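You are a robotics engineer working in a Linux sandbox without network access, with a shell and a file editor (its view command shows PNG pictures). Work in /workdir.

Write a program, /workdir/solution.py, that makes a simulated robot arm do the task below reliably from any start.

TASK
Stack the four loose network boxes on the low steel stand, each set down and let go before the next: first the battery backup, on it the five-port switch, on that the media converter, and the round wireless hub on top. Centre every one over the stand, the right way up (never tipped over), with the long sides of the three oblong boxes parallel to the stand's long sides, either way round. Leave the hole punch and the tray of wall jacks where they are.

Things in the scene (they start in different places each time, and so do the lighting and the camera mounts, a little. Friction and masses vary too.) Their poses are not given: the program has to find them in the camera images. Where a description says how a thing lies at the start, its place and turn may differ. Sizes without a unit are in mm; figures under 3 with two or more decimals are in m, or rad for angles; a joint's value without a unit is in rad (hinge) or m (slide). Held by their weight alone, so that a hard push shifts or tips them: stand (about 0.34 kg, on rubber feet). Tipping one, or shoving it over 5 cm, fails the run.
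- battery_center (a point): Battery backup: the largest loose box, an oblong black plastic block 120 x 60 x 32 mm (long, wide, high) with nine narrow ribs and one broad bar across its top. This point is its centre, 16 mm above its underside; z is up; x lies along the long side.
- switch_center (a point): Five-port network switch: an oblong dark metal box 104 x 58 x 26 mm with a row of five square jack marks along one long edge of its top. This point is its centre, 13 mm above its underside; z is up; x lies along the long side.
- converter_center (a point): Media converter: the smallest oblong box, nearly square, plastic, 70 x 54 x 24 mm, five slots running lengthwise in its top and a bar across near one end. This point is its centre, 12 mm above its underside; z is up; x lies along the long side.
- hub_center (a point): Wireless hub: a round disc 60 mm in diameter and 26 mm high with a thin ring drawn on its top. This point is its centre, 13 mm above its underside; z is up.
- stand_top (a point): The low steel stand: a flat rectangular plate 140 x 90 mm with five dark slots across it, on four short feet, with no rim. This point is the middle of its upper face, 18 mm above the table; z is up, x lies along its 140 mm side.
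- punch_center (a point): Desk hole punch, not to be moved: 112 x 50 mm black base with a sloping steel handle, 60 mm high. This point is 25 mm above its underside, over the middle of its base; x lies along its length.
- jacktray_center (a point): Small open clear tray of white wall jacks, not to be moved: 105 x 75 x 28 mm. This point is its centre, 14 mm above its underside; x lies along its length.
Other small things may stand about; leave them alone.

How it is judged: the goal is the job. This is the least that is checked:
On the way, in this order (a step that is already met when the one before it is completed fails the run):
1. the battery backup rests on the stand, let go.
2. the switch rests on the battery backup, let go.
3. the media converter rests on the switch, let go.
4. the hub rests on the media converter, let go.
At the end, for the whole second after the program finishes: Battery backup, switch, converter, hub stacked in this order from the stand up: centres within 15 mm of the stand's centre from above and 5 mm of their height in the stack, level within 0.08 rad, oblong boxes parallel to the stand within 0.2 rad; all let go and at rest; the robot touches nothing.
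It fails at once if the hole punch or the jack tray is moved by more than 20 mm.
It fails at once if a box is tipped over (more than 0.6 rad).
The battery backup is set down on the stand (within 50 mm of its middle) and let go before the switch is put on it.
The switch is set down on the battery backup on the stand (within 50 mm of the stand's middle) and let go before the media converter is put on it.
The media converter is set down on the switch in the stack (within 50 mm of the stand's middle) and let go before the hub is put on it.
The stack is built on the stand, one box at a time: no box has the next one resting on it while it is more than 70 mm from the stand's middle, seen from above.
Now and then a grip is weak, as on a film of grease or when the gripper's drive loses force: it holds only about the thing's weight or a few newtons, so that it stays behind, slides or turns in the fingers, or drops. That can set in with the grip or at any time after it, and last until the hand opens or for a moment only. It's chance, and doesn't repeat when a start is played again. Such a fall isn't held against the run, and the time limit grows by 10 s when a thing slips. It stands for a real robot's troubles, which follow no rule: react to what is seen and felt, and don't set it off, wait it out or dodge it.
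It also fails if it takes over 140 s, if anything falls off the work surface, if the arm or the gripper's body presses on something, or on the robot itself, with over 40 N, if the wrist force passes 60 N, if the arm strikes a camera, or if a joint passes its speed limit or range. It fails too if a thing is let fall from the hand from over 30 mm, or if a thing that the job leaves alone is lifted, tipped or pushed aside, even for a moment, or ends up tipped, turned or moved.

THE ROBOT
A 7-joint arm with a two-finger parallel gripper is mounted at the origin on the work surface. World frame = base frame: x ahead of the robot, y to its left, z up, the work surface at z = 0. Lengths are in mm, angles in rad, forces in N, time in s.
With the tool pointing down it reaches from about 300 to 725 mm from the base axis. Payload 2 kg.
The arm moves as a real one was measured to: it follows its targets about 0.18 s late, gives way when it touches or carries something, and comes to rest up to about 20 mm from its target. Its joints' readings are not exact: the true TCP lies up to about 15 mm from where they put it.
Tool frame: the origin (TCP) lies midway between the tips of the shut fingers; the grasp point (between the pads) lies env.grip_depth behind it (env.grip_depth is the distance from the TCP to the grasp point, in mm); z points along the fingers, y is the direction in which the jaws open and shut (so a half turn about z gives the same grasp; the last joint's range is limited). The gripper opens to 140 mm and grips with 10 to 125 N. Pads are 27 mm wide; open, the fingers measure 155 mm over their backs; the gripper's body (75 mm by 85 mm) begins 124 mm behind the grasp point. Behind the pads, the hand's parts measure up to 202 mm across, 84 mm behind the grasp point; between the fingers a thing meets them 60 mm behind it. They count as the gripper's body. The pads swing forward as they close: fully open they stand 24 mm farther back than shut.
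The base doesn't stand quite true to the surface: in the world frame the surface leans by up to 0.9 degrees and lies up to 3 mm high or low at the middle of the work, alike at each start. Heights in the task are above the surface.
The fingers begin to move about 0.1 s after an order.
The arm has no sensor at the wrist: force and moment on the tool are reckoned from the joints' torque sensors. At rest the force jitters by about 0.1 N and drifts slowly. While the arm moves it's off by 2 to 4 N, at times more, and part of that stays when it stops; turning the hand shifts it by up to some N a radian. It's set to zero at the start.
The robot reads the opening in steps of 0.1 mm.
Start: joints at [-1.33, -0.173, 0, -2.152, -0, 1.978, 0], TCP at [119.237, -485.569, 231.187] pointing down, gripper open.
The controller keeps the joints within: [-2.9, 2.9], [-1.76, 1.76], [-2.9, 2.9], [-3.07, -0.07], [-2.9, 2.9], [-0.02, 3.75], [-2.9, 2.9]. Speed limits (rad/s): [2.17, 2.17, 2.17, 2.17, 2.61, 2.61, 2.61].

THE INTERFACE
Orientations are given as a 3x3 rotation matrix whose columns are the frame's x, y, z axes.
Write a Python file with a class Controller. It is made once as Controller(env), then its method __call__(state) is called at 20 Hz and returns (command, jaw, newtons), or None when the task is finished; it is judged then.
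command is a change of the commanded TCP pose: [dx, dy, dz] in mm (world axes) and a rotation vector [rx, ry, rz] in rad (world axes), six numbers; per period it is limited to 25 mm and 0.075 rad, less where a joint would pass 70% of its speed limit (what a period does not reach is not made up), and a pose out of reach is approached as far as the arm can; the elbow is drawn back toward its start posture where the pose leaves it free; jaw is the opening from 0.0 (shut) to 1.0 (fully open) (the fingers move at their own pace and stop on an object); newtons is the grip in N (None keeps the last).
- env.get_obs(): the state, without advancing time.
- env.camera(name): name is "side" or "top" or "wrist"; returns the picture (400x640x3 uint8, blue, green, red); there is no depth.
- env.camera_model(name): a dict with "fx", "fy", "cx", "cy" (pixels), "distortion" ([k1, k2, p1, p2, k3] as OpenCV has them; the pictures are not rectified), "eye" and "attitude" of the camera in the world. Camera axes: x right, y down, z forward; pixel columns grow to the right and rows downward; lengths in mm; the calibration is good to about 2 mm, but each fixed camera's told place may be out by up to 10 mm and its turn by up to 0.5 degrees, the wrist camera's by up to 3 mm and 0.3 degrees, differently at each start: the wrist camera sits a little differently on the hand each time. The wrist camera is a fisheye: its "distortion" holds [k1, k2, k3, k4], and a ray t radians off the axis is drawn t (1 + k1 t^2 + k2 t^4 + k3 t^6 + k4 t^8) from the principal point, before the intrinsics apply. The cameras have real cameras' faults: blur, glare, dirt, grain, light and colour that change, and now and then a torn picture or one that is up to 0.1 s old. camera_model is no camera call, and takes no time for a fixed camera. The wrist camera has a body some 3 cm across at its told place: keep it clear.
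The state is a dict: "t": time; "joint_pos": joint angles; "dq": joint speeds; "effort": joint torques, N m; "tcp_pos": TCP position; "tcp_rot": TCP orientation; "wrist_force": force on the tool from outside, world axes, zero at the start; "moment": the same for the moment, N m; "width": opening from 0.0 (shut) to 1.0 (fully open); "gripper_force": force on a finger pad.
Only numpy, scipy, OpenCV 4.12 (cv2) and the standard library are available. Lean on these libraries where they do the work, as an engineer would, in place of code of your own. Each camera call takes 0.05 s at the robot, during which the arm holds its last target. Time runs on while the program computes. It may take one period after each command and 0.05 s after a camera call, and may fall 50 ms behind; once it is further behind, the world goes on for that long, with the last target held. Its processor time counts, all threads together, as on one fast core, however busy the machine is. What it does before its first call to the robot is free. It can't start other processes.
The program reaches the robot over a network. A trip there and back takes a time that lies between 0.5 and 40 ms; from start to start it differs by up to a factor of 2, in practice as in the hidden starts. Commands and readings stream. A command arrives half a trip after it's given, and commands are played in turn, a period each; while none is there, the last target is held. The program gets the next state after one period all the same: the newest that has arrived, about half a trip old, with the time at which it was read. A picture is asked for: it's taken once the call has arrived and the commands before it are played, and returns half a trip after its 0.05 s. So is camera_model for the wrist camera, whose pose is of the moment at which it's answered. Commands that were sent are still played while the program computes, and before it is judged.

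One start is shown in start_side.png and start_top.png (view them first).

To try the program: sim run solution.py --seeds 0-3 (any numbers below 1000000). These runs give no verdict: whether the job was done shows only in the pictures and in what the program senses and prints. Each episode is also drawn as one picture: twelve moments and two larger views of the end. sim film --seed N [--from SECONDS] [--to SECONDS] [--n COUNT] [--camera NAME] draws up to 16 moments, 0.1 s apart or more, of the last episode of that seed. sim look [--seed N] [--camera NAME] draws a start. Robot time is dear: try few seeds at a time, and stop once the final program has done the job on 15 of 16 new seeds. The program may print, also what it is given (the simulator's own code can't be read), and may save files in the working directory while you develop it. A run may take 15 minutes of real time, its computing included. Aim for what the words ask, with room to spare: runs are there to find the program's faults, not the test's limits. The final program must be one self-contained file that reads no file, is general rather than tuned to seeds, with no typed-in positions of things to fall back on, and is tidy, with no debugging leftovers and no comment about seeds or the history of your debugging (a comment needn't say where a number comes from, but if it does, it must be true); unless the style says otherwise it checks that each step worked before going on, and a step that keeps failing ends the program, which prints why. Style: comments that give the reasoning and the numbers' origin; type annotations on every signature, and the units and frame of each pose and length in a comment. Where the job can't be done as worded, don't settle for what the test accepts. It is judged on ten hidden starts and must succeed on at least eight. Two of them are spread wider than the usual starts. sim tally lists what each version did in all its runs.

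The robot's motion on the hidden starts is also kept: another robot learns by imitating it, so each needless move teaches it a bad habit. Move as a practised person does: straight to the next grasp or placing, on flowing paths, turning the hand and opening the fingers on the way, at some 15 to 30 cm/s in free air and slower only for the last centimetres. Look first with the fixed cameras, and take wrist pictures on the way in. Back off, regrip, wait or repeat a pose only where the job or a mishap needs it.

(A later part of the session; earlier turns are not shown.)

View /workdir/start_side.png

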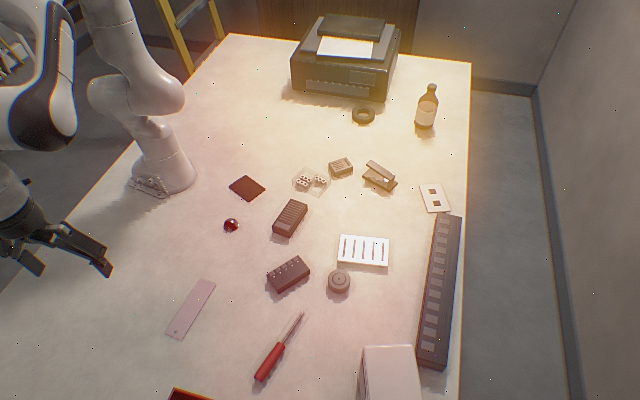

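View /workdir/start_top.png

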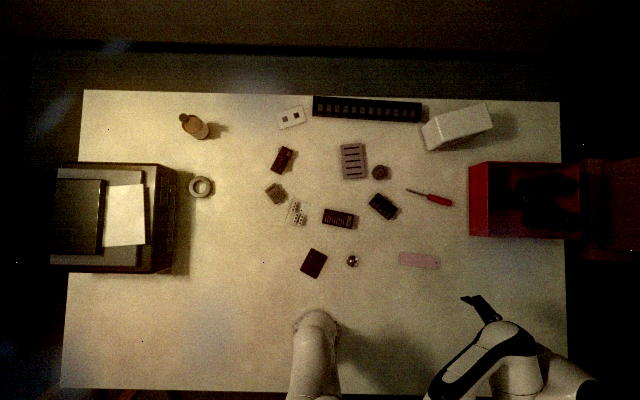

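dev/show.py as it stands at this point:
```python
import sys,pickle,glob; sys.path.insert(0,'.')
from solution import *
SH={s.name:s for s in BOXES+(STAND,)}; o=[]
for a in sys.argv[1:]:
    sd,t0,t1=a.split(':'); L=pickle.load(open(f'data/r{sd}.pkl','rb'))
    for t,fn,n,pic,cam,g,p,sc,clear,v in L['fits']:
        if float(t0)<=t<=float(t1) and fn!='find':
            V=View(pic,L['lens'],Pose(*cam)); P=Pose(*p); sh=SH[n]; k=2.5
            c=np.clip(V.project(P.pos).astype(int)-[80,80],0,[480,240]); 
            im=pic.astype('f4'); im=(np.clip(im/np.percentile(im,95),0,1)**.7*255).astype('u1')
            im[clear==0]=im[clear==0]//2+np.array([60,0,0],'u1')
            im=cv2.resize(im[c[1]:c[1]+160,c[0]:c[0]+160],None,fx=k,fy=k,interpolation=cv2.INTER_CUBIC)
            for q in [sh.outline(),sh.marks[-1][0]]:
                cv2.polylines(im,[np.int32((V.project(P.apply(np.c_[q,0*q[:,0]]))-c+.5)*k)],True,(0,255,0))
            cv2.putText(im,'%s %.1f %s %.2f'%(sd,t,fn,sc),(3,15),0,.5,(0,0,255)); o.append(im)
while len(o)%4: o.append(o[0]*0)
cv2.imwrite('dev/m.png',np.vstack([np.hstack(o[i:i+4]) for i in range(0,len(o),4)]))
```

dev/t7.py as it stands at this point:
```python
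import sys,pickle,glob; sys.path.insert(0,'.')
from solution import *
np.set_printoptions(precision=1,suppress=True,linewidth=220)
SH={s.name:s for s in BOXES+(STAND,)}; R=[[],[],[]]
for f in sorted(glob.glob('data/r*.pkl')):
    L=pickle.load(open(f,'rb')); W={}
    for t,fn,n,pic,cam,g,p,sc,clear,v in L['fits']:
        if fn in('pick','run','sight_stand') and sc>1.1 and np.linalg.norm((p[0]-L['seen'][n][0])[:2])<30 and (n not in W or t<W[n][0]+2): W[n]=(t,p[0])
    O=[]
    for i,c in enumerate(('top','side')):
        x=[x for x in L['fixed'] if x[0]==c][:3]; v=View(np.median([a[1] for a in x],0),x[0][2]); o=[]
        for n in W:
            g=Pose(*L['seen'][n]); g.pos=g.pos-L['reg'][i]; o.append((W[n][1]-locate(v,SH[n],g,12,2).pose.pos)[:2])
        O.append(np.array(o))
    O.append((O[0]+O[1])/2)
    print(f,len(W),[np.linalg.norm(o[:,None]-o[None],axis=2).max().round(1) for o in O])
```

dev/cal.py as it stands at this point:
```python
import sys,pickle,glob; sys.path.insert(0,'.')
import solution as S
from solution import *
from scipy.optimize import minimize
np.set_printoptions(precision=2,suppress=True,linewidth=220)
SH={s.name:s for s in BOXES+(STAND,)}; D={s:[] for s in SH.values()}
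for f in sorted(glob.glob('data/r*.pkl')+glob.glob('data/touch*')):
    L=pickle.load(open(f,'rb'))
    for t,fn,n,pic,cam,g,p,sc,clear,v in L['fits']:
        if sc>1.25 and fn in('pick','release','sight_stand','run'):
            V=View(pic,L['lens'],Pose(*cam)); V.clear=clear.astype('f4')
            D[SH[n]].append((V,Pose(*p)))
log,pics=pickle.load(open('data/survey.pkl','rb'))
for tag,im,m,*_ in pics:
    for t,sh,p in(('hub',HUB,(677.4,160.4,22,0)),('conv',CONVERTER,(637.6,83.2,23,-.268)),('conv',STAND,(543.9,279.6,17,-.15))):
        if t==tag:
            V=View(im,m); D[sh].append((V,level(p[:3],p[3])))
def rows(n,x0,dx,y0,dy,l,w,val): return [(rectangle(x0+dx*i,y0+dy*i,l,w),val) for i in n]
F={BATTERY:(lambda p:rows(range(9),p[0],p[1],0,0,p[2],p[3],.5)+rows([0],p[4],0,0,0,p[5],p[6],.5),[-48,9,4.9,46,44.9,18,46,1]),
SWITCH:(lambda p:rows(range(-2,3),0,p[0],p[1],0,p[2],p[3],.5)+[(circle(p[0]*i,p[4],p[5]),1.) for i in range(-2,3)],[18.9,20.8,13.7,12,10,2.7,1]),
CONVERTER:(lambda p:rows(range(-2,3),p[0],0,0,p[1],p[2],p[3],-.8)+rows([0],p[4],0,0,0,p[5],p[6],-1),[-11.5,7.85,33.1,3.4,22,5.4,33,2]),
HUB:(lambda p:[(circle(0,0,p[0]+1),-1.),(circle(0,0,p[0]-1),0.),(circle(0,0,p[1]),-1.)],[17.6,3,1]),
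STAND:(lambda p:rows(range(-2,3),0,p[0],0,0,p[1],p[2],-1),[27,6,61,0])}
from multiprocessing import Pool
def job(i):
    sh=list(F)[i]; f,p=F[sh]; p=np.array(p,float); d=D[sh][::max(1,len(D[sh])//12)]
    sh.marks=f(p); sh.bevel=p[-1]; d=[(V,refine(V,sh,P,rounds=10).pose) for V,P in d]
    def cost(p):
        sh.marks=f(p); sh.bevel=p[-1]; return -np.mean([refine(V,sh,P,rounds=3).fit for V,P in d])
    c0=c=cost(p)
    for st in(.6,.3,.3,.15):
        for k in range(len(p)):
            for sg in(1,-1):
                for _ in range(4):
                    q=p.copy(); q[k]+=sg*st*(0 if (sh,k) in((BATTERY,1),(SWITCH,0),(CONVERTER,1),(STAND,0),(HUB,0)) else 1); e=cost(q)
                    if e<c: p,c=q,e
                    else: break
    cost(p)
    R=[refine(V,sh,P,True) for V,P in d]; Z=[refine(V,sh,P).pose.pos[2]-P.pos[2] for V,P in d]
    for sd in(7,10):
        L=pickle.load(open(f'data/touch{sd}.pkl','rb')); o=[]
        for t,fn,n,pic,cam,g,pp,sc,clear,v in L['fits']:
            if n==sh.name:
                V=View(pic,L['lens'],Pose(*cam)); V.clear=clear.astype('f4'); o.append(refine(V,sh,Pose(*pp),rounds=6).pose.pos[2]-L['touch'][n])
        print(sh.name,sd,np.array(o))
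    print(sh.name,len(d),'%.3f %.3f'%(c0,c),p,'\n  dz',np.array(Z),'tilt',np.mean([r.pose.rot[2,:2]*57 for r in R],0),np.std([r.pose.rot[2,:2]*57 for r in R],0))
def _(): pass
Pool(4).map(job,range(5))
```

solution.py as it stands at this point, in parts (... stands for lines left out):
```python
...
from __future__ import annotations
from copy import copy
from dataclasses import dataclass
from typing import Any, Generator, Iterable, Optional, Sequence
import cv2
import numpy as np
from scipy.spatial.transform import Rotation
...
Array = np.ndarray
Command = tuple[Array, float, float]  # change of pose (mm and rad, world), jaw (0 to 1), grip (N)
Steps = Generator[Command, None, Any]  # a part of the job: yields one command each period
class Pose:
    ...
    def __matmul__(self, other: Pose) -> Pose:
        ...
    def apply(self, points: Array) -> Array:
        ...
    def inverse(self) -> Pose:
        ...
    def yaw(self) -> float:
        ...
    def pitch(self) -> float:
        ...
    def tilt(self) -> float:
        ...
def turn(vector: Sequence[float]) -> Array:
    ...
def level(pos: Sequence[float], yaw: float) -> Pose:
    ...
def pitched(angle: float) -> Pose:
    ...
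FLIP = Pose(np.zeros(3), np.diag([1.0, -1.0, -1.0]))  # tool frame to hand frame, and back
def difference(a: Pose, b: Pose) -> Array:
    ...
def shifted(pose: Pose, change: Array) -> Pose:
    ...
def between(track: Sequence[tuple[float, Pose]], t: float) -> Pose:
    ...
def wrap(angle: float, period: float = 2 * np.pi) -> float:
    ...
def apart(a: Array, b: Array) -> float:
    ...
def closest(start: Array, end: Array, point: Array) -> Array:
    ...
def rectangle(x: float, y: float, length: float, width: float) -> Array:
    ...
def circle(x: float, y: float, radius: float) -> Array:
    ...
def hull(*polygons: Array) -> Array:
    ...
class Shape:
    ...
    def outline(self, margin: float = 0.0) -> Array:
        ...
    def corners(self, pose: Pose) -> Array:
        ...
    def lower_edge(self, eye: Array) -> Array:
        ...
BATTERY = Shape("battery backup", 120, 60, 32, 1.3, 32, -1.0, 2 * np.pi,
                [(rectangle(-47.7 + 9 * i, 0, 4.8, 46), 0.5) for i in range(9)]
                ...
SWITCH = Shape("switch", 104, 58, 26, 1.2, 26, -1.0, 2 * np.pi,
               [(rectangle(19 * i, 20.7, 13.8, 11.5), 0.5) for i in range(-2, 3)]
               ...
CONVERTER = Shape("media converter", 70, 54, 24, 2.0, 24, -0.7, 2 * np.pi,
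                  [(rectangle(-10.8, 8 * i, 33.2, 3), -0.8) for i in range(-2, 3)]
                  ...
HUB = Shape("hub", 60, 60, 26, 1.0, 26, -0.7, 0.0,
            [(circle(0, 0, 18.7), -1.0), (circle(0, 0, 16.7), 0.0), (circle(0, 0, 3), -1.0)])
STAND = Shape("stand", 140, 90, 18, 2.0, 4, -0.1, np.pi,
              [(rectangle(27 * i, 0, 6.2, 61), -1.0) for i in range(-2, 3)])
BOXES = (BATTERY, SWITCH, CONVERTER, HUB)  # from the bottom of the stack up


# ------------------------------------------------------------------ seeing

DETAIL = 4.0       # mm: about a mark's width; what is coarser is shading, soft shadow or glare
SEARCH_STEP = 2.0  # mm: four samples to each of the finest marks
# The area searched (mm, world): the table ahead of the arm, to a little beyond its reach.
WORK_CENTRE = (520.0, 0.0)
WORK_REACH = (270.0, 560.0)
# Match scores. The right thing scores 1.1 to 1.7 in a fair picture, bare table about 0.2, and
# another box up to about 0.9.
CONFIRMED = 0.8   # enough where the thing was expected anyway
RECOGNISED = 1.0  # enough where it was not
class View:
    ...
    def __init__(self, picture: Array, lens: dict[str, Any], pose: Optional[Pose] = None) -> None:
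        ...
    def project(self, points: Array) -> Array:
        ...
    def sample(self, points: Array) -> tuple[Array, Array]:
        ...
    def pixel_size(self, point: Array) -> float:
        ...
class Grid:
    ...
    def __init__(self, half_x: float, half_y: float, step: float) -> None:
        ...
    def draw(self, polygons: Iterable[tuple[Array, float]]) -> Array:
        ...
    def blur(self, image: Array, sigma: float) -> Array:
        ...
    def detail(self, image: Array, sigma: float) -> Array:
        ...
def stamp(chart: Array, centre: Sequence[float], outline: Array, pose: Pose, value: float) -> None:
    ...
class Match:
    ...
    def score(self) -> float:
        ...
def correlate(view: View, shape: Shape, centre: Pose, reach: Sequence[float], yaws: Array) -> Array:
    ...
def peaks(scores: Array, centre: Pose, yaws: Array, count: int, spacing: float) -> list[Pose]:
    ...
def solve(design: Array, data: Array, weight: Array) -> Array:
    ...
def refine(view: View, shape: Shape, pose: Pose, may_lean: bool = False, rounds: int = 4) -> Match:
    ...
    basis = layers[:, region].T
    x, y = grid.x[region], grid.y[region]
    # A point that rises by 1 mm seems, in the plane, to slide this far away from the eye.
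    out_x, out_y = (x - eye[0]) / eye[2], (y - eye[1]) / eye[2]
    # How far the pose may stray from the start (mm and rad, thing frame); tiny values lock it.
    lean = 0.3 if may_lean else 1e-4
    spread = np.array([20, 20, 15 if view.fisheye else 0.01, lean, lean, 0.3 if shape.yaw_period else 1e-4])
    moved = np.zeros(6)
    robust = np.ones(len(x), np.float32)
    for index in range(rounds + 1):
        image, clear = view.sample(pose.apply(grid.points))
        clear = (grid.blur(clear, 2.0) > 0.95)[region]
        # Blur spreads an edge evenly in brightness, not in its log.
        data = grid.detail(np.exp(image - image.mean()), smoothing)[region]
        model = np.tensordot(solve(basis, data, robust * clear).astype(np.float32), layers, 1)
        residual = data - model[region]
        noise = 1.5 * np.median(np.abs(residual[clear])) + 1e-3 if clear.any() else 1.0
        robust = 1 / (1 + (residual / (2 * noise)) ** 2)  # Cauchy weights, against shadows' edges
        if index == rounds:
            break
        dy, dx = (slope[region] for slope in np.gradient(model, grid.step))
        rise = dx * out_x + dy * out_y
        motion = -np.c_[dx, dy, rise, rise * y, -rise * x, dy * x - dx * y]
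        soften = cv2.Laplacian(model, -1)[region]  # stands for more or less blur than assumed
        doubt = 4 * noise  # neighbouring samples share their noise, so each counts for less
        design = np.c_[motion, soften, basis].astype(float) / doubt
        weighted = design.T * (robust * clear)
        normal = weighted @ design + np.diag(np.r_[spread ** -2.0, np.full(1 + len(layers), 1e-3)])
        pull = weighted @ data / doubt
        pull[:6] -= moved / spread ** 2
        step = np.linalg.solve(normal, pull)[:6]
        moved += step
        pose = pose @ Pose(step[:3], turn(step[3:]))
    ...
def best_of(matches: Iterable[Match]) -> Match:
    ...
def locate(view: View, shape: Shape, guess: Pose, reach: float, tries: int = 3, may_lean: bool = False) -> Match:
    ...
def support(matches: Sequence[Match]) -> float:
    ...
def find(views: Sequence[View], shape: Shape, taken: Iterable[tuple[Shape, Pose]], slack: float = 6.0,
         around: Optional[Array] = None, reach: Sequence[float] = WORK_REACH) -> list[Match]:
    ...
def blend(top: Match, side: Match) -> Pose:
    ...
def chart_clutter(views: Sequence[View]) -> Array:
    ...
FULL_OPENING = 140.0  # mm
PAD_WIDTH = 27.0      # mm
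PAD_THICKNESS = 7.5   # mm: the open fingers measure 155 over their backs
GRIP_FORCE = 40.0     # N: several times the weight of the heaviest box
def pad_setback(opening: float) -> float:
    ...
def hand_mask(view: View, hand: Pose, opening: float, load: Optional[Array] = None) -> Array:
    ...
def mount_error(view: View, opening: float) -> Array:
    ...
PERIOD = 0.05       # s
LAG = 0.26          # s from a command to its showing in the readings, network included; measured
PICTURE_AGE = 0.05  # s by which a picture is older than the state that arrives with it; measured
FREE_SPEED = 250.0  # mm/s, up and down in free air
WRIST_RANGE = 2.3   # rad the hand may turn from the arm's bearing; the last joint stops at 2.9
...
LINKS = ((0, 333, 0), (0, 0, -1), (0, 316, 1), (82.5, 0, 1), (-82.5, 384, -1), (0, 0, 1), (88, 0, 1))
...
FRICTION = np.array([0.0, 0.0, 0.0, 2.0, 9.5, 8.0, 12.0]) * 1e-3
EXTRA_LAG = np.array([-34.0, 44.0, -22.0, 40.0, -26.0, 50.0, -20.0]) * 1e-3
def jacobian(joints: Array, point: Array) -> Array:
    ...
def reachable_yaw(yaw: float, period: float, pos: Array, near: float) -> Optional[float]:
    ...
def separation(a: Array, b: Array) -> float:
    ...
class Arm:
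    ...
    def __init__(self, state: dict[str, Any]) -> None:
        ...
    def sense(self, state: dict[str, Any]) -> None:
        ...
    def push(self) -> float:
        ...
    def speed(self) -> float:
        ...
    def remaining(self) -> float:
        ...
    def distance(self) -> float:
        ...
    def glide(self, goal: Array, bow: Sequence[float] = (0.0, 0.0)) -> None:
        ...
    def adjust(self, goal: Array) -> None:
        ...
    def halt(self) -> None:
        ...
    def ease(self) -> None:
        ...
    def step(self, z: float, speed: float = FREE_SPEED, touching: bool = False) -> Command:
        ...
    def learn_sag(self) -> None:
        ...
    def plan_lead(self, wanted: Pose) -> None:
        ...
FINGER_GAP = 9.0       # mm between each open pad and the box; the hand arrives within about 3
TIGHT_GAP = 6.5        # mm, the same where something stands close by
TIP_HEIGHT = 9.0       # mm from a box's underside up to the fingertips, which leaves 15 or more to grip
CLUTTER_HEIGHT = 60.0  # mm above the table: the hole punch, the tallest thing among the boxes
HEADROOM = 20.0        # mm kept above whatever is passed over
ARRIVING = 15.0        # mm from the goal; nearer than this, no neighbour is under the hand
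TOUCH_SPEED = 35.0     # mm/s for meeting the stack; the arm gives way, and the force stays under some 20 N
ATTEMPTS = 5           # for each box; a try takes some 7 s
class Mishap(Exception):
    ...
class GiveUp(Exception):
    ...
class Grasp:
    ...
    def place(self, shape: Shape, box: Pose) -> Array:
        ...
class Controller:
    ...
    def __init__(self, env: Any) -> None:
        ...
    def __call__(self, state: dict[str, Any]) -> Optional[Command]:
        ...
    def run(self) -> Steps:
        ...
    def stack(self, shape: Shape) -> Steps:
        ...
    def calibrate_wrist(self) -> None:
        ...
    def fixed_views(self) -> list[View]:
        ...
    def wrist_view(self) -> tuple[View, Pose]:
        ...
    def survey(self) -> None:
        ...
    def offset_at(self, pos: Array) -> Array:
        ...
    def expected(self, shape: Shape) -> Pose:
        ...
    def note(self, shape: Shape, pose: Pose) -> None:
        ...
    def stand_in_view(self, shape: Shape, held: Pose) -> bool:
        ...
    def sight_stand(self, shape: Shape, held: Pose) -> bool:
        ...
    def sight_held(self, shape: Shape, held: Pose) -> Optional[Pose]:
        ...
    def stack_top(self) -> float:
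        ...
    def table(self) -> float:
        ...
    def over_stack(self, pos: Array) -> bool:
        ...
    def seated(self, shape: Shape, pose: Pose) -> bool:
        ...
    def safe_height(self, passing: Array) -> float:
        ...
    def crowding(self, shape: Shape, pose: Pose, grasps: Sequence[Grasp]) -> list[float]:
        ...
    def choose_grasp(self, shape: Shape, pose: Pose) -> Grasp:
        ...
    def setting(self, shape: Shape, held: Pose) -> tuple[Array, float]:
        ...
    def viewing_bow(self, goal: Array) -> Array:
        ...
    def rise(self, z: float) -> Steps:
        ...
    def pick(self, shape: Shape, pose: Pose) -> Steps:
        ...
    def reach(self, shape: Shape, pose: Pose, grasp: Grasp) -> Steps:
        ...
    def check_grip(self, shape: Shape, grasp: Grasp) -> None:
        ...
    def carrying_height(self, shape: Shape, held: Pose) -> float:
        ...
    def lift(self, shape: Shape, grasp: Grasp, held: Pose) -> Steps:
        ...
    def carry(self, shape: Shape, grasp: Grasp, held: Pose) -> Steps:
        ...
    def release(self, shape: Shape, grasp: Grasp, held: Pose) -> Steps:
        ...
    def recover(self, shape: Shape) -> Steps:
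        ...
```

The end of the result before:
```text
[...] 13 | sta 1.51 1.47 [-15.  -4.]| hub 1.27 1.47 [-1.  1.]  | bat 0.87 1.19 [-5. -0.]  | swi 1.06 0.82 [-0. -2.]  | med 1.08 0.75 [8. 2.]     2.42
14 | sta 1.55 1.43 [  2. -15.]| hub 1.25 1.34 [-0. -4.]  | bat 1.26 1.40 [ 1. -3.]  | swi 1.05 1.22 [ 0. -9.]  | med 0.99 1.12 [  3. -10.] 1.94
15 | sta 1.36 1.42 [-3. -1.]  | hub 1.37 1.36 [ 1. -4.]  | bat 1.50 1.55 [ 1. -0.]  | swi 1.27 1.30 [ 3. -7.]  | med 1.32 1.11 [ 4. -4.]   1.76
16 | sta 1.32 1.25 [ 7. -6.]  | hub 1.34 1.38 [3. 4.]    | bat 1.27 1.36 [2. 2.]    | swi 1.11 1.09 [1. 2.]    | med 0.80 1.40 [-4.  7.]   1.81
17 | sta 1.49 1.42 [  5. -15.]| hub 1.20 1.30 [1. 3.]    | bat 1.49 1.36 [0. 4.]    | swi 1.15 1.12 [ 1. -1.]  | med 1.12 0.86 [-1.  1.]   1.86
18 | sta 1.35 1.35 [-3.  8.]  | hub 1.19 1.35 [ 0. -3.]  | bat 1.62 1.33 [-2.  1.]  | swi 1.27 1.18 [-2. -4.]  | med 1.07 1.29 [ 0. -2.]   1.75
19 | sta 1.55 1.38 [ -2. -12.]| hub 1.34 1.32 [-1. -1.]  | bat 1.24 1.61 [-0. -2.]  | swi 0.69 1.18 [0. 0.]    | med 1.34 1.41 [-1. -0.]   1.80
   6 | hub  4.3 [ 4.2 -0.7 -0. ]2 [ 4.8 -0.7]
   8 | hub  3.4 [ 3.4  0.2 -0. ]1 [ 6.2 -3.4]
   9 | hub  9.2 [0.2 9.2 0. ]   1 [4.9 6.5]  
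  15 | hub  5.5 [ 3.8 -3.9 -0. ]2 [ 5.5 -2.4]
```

```bash
cd /workdir; python3 dev/show.py 9:20:29; cp dev/m.png dev/m1.png; cat > dev/t10.py <<'E'
import sys,pickle; sys.path.insert(0,'.')
from solution import *
o=[];o2=[]
for sd in sys.argv[1:]:
    L=pickle.load(open(f'data/r{sd}.pkl','rb'))
    t,fn,n,pic,cam,g,pp,sc,clear,v=[f for f in L['fits'] if f[1]=='release' and f[2]==BATTERY.name][-1]
    V=View(pic,L['lens'],Pose(*cam)); B=Pose(*pp); P=level(B.pos-[*L['rel'][1],32],wrap(B.yaw,np.pi))
    G=Grid(90,65,.4); im=V.sample(P.apply(G.points))[0]; im=cv2.cvtColor(cv2.normalize(im,None,0,255,cv2.NORM_MINMAX).astype('u1'),8)
    for q in [STAND.outline()]: cv2.polylines(im,[np.int32(q/.4+G.half)],True,(0,255,0))
    o.append(im)
    x=[x for x in L['fixed'] if x[0]=='top'][:3]; v=View(np.median([a[1] for a in x],0),x[0][2]); g=Pose(*L['seen']['stand']); g.pos=g.pos-L['reg'][0]
    im=v.sample(locate(v,STAND,g,10).pose.apply(G.points))[0]; im=cv2.cvtColor(cv2.normalize(im,None,0,255,cv2.NORM_MINMAX).astype('u1'),8)
    for q in [STAND.outline()]+[m[0] for m in STAND.marks]: cv2.polylines(im,[np.int32(q/.4+G.half)],True,(0,255,0))
    o2.append(im)
cv2.imwrite('dev/m.png',np.vstack([np.hstack(o),np.hstack(o2)]))
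E
python3 dev/t10.py 6 8 9 15
```

View /workdir/dev/m1.png

View /workdir/dev/m.png

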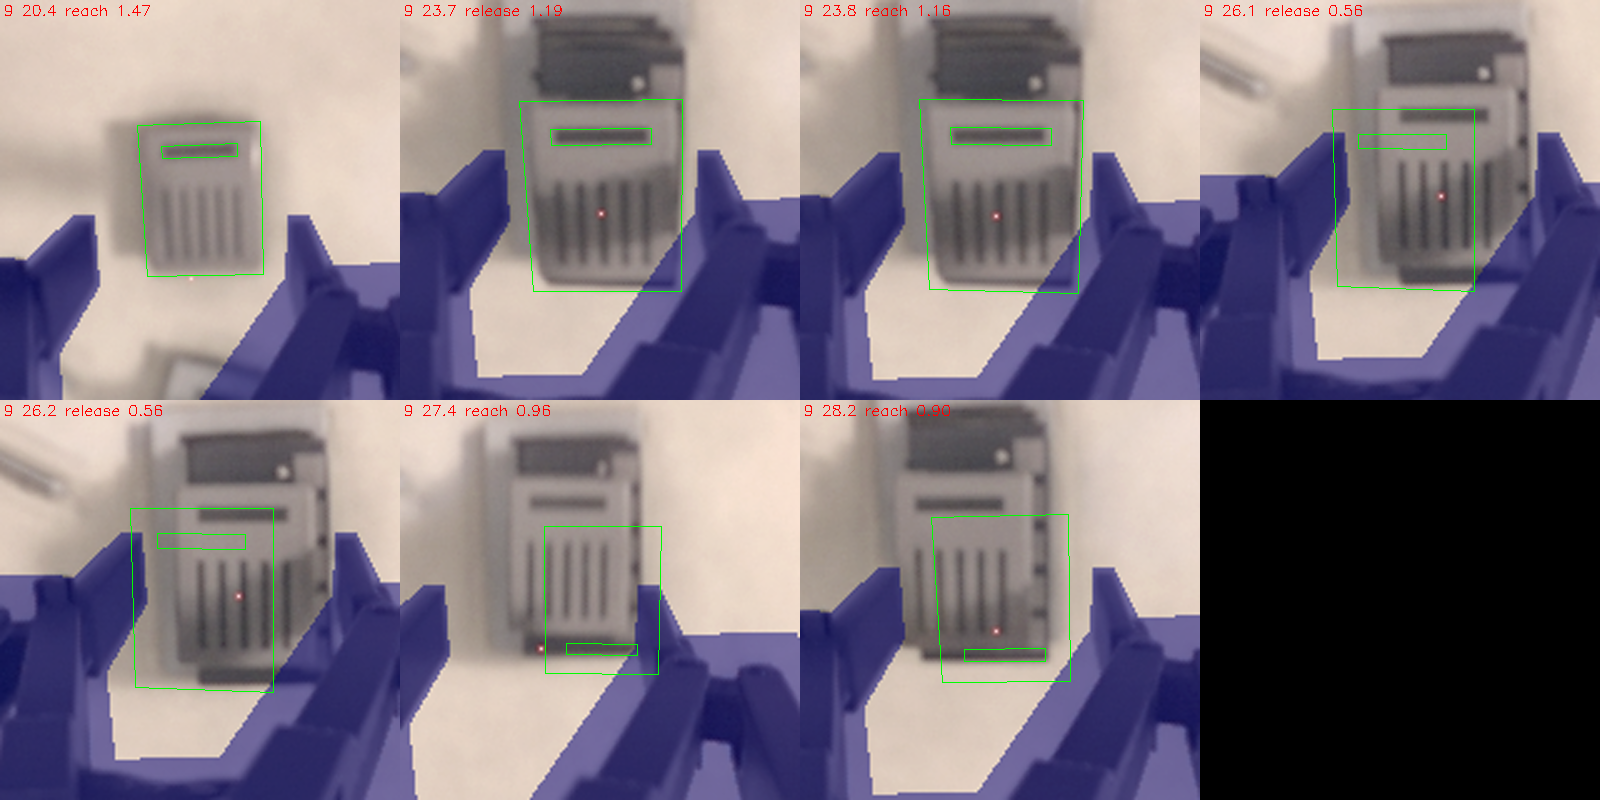

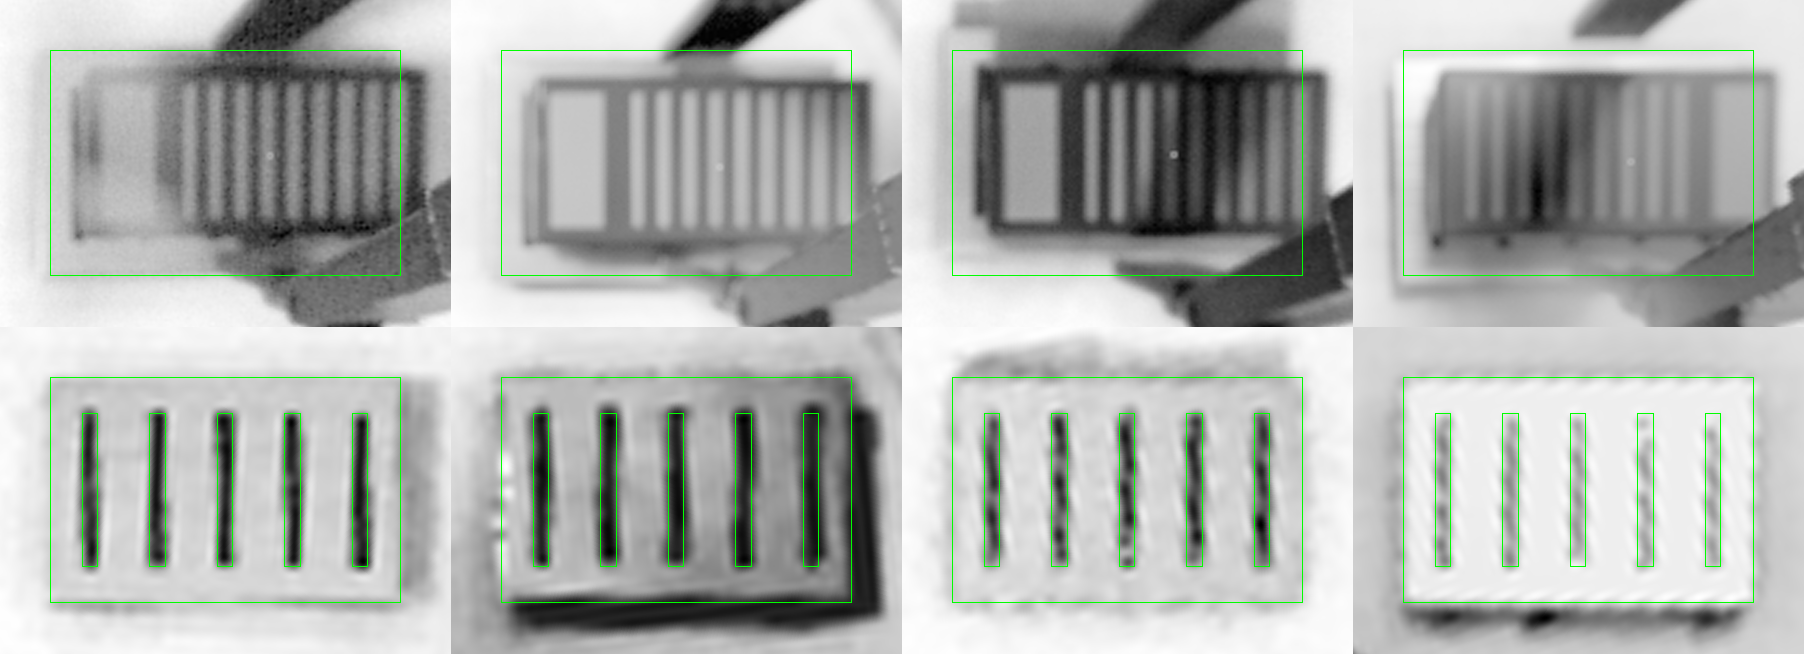

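```bash
cd /workdir; python3 - <<'E'
s=open('solution.py').read()
s=s.replace("        model = np.tensordot(solve(basis, data, robust * clear)","        model = np.tensordot(solve(basis, data, trust * robust * clear)")
s=s.replace("weighted = design.T * (robust * clear)","weighted = design.T * (trust * robust * clear)")
s=s.replace("    moved = np.zeros(6)\n","""    # Seen from near, the marks are sharp, and safer than the outline, which shadows and the
    # edges of whatever lies beneath can mimic.
    trust = np.where(grid.blur(np.abs(marks), 1.5) > 0.04, 1.0, EDGEW if view.fisheye else 1.0)[region]
    moved = np.zeros(6)
""")
s=s.replace("np.exp(image - image.mean()), smoothing","np.exp(GAM*(image - image.mean()))/GAM, smoothing").replace("DETAIL = 4.0 ","EDGEW=1.; GAM=1.\nDETAIL = 4.0 ")
open('dev/sx.py','w').write(s)
E
cat > dev/bench.py <<'E'
import sys,pickle,glob; sys.path.insert(0,'dev')
import sx as S
from sx import *
from multiprocessing import Pool
np.set_printoptions(precision=2,suppress=True,linewidth=220)
SH={s.name:s for s in BOXES+(STAND,)}; D=[]
for f in sorted(glob.glob('data/r*.pkl')+glob.glob('data/old/r[25].pkl')+glob.glob('data/touch*')):
    L=pickle.load(open(f,'rb'))
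    for t,fn,n,pic,cam,g,p,sc,clear,v in L['fits']:
        if fn in('release','reach','pick','run') and (clear.shape==(400,640)) and np.hypot(*(cam[0]-g[0])[:2])<110:
            V=View(pic,L['lens'],Pose(*cam)); V.clear=clear.astype('f4'); D.append((f,t,fn,SH[n],V,level(g[0],Pose(*g).yaw),L.get('touch',{}).get(n)))
def job(a):
    S.EDGEW,S.GAM=a; out=f'{a}\n'
    for sh in BOXES:
        R=[]
        for f,t,fn,s,V,g,touch in D:
            if s is not sh: continue
            M=[]
            for fl in((0,np.pi) if sh.yaw_period else (0,)):
                G=level(g.pos,g.yaw+fl); y=np.array([-.09,0,.09]) if sh.yaw_period else np.zeros(1)
                M+=[refine(V,sh,q) for q in peaks(correlate(V,sh,G,(28,28),y),G,y,3,6)]
            b=best_of(M); w=max([m.score for m in M if apart(m.pose.pos,b.pose.pos)>4 or abs(wrap(m.pose.yaw-b.pose.yaw))>1],default=0)
            R.append((b.score,b.score-w,w,b.pose.pos[2]-g.pos[2] if fn=='release' else np.nan,b.pose.pos[2]-touch if touch else np.nan))
        R=np.array(R); out+='  %s n=%d score min %s gap min %s wrong max %.2f rel z %.1f sd %.1f max %.1f touch %s\n'%(sh.name[:3],len(R),np.sort(R[:,0])[:3],np.sort(R[:,1])[:3],R[:,2].max(),np.nanmean(R[:,3]),np.nanstd(R[:,3]),np.nanmax(abs(R[:,3]-np.nanmedian(R[:,3]))),R[:,4][~np.isnan(R[:,4])].round(0))
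    return out
print(*Pool(4).map(job,[(1,1),(.1,1),(.02,1),(.1,.3),(.02,.3),(.1,.01)]))
E
OMP_NUM_THREADS=1 python3 dev/bench.py
```

```text
(1, 1)
  bat n=37 score min [1.49 1.51 1.52] gap min [0.01 0.02 0.02] wrong max 1.68 rel z 0.9 sd 2.9 max 7.8 touch [-1. -1. -0.  1.]
  swi n=32 score min [1.35 1.36 1.38] gap min [0.17 0.26 0.31] wrong max 1.37 rel z 0.2 sd 1.8 max 4.2 touch [-3. -2.  2.  1.  4.  3.]
  med n=47 score min [0.9  0.96 1.  ] gap min [0.02 0.04 0.07] wrong max 1.33 rel z 2.5 sd 6.7 max 16.7 touch [-3. -1. -1. -0.  9.  0. -2.]
  hub n=28 score min [1.28 1.3  1.31] gap min [0.87 0.93 1.01] wrong max 0.50 rel z 2.4 sd 2.1 max 3.2 touch [-4. -5. -4. -1.  0.  2.  6.  3.]
 (0.1, 1)
  bat n=37 score min [1.49 1.51 1.51] gap min [0.01 0.01 0.02] wrong max 1.67 rel z 0.8 sd 2.9 max 8.0 touch [-2. -1.  0.  0.]
  swi n=32 score min [1.35 1.35 1.38] gap min [0.15 0.27 0.31] wrong max 1.37 rel z 0.3 sd 1.9 max 3.4 touch [-4. -3.  0.  2.  2.  3.]
  med n=47 score min [0.86 0.93 0.97] gap min [0.01 0.02 0.02] wrong max 1.33 rel z 1.6 sd 6.1 max 11.0 touch [-2. -2. -2. -1.  2.  1. -1.]
  hub n=28 score min [1.29 1.3  1.3 ] gap min [0.89 0.89 0.99] wrong max 0.48 rel z 2.4 sd 1.9 max 3.7 touch [-5. -4. -2. -1.  0.  3.  4.  3.]
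 (0.02, 1)
  bat n=37 score min [1.41 1.41 1.47] gap min [0.01 0.02 0.03] wrong max 1.61 rel z 0.9 sd 2.9 max 8.0 touch [-2. -1.  0.  0.]
  swi n=32 score min [1.25 1.27 1.28] gap min [0.12 0.27 0.28] wrong max 1.33 rel z 0.3 sd 2.0 max 3.5 touch [-4. -3.  1.  2.  2.  3.]
  med n=47 score min [0.63 0.81 0.87] gap min [0.01 0.03 0.03] wrong max 1.21 rel z 1.1 sd 5.6 max 10.6 touch [-2. -2. -2. -1. -1.  0. -1.]
  hub n=28 score min [1.13 1.21 1.22] gap min [0.92 0.99 0.99] wrong max 0.36 rel z 2.5 sd 1.8 max 3.9 touch [-6. -4. -3. -1. -0.  3.  3.  3.]
 (0.1, 0.3)
  bat n=37 score min [1.5  1.51 1.54] gap min [0.01 0.01 0.04] wrong max 1.69 rel z 0.8 sd 3.0 max 8.1 touch [-2. -1.  0.  0.]
  swi n=32 score min [1.31 1.32 1.36] gap min [0.16 0.2  0.25] wrong max 1.35 rel z -0.0 sd 1.8 max 3.7 touch [-4. -3.  0.  1.  2.  3.]
  med n=47 score min [0.87 0.97 1.02] gap min [0.   0.05 0.05] wrong max 1.37 rel z 1.3 sd 6.1 max 11.3 touch [-3. -2. -2. -1.  0.  0. -1.]
  hub n=28 score min [1.29 1.3  1.34] gap min [0.88 0.99 1.  ] wrong max 0.46 rel z 2.4 sd 1.9 max 3.9 touch [-5. -4. -3. -1. -0.  3.  3.  3.]
 (0.02, 0.3)
  bat n=37 score min [1.48 1.49 1.5 ] gap min [0.   0.04 0.05] wrong max 1.65 rel z 0.9 sd 3.0 max 8.1 touch [-2. -1.  0.  0.]
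  swi n=32 score min [1.2  1.21 1.23] gap min [0.11 0.18 0.2 ] wrong max 1.33 rel z 0.1 sd 2.0 max 4.0 touch [-4. -3.  0.  1.  2.  3.]
  med n=47 score min [0.72 0.85 0.93] gap min [0.03 0.04 0.05] wrong max 1.23 rel z 0.9 sd 5.6 max 10.6 touch [-3. -3. -2. -2. -1.  0. -1.]
  hub n=28 score min [1.14 1.22 1.23] gap min [0.93 1.   1.02] wrong max 0.34 rel z 2.5 sd 1.8 max 4.0 touch [-6. -4. -3. -2. -1.  3.  3.  3.]
 (0.1, 0.01)
  bat n=37 score min [1.47 1.5  1.54] gap min [0.01 0.01 0.04] wrong max 1.69 rel z 0.8 sd 3.0 max 8.2 touch [-2. -1.  0.  0.]
  swi n=32 score min [1.26 1.3  1.3 ] gap min [0.15 0.17 0.21] wrong max 1.34 rel z -0.2 sd 1.8 max 3.8 touch [-4. -3. -0.  1.  2.  3.]
  med n=47 score min [0.88 0.99 1.03] gap min [0.01 0.05 0.05] wrong max 1.39 rel z 1.2 sd 6.2 max 11.4 touch [-3. -2. -2. -1. -0. -0. -1.]
  hub n=28 score min [1.27 1.3  1.34] gap min [0.87 0.98 0.99] wrong max 0.47 rel z 2.4 sd 1.9 max 4.0 touch [-5. -4. -3. -2. -1.  3.  3.  3.]
```

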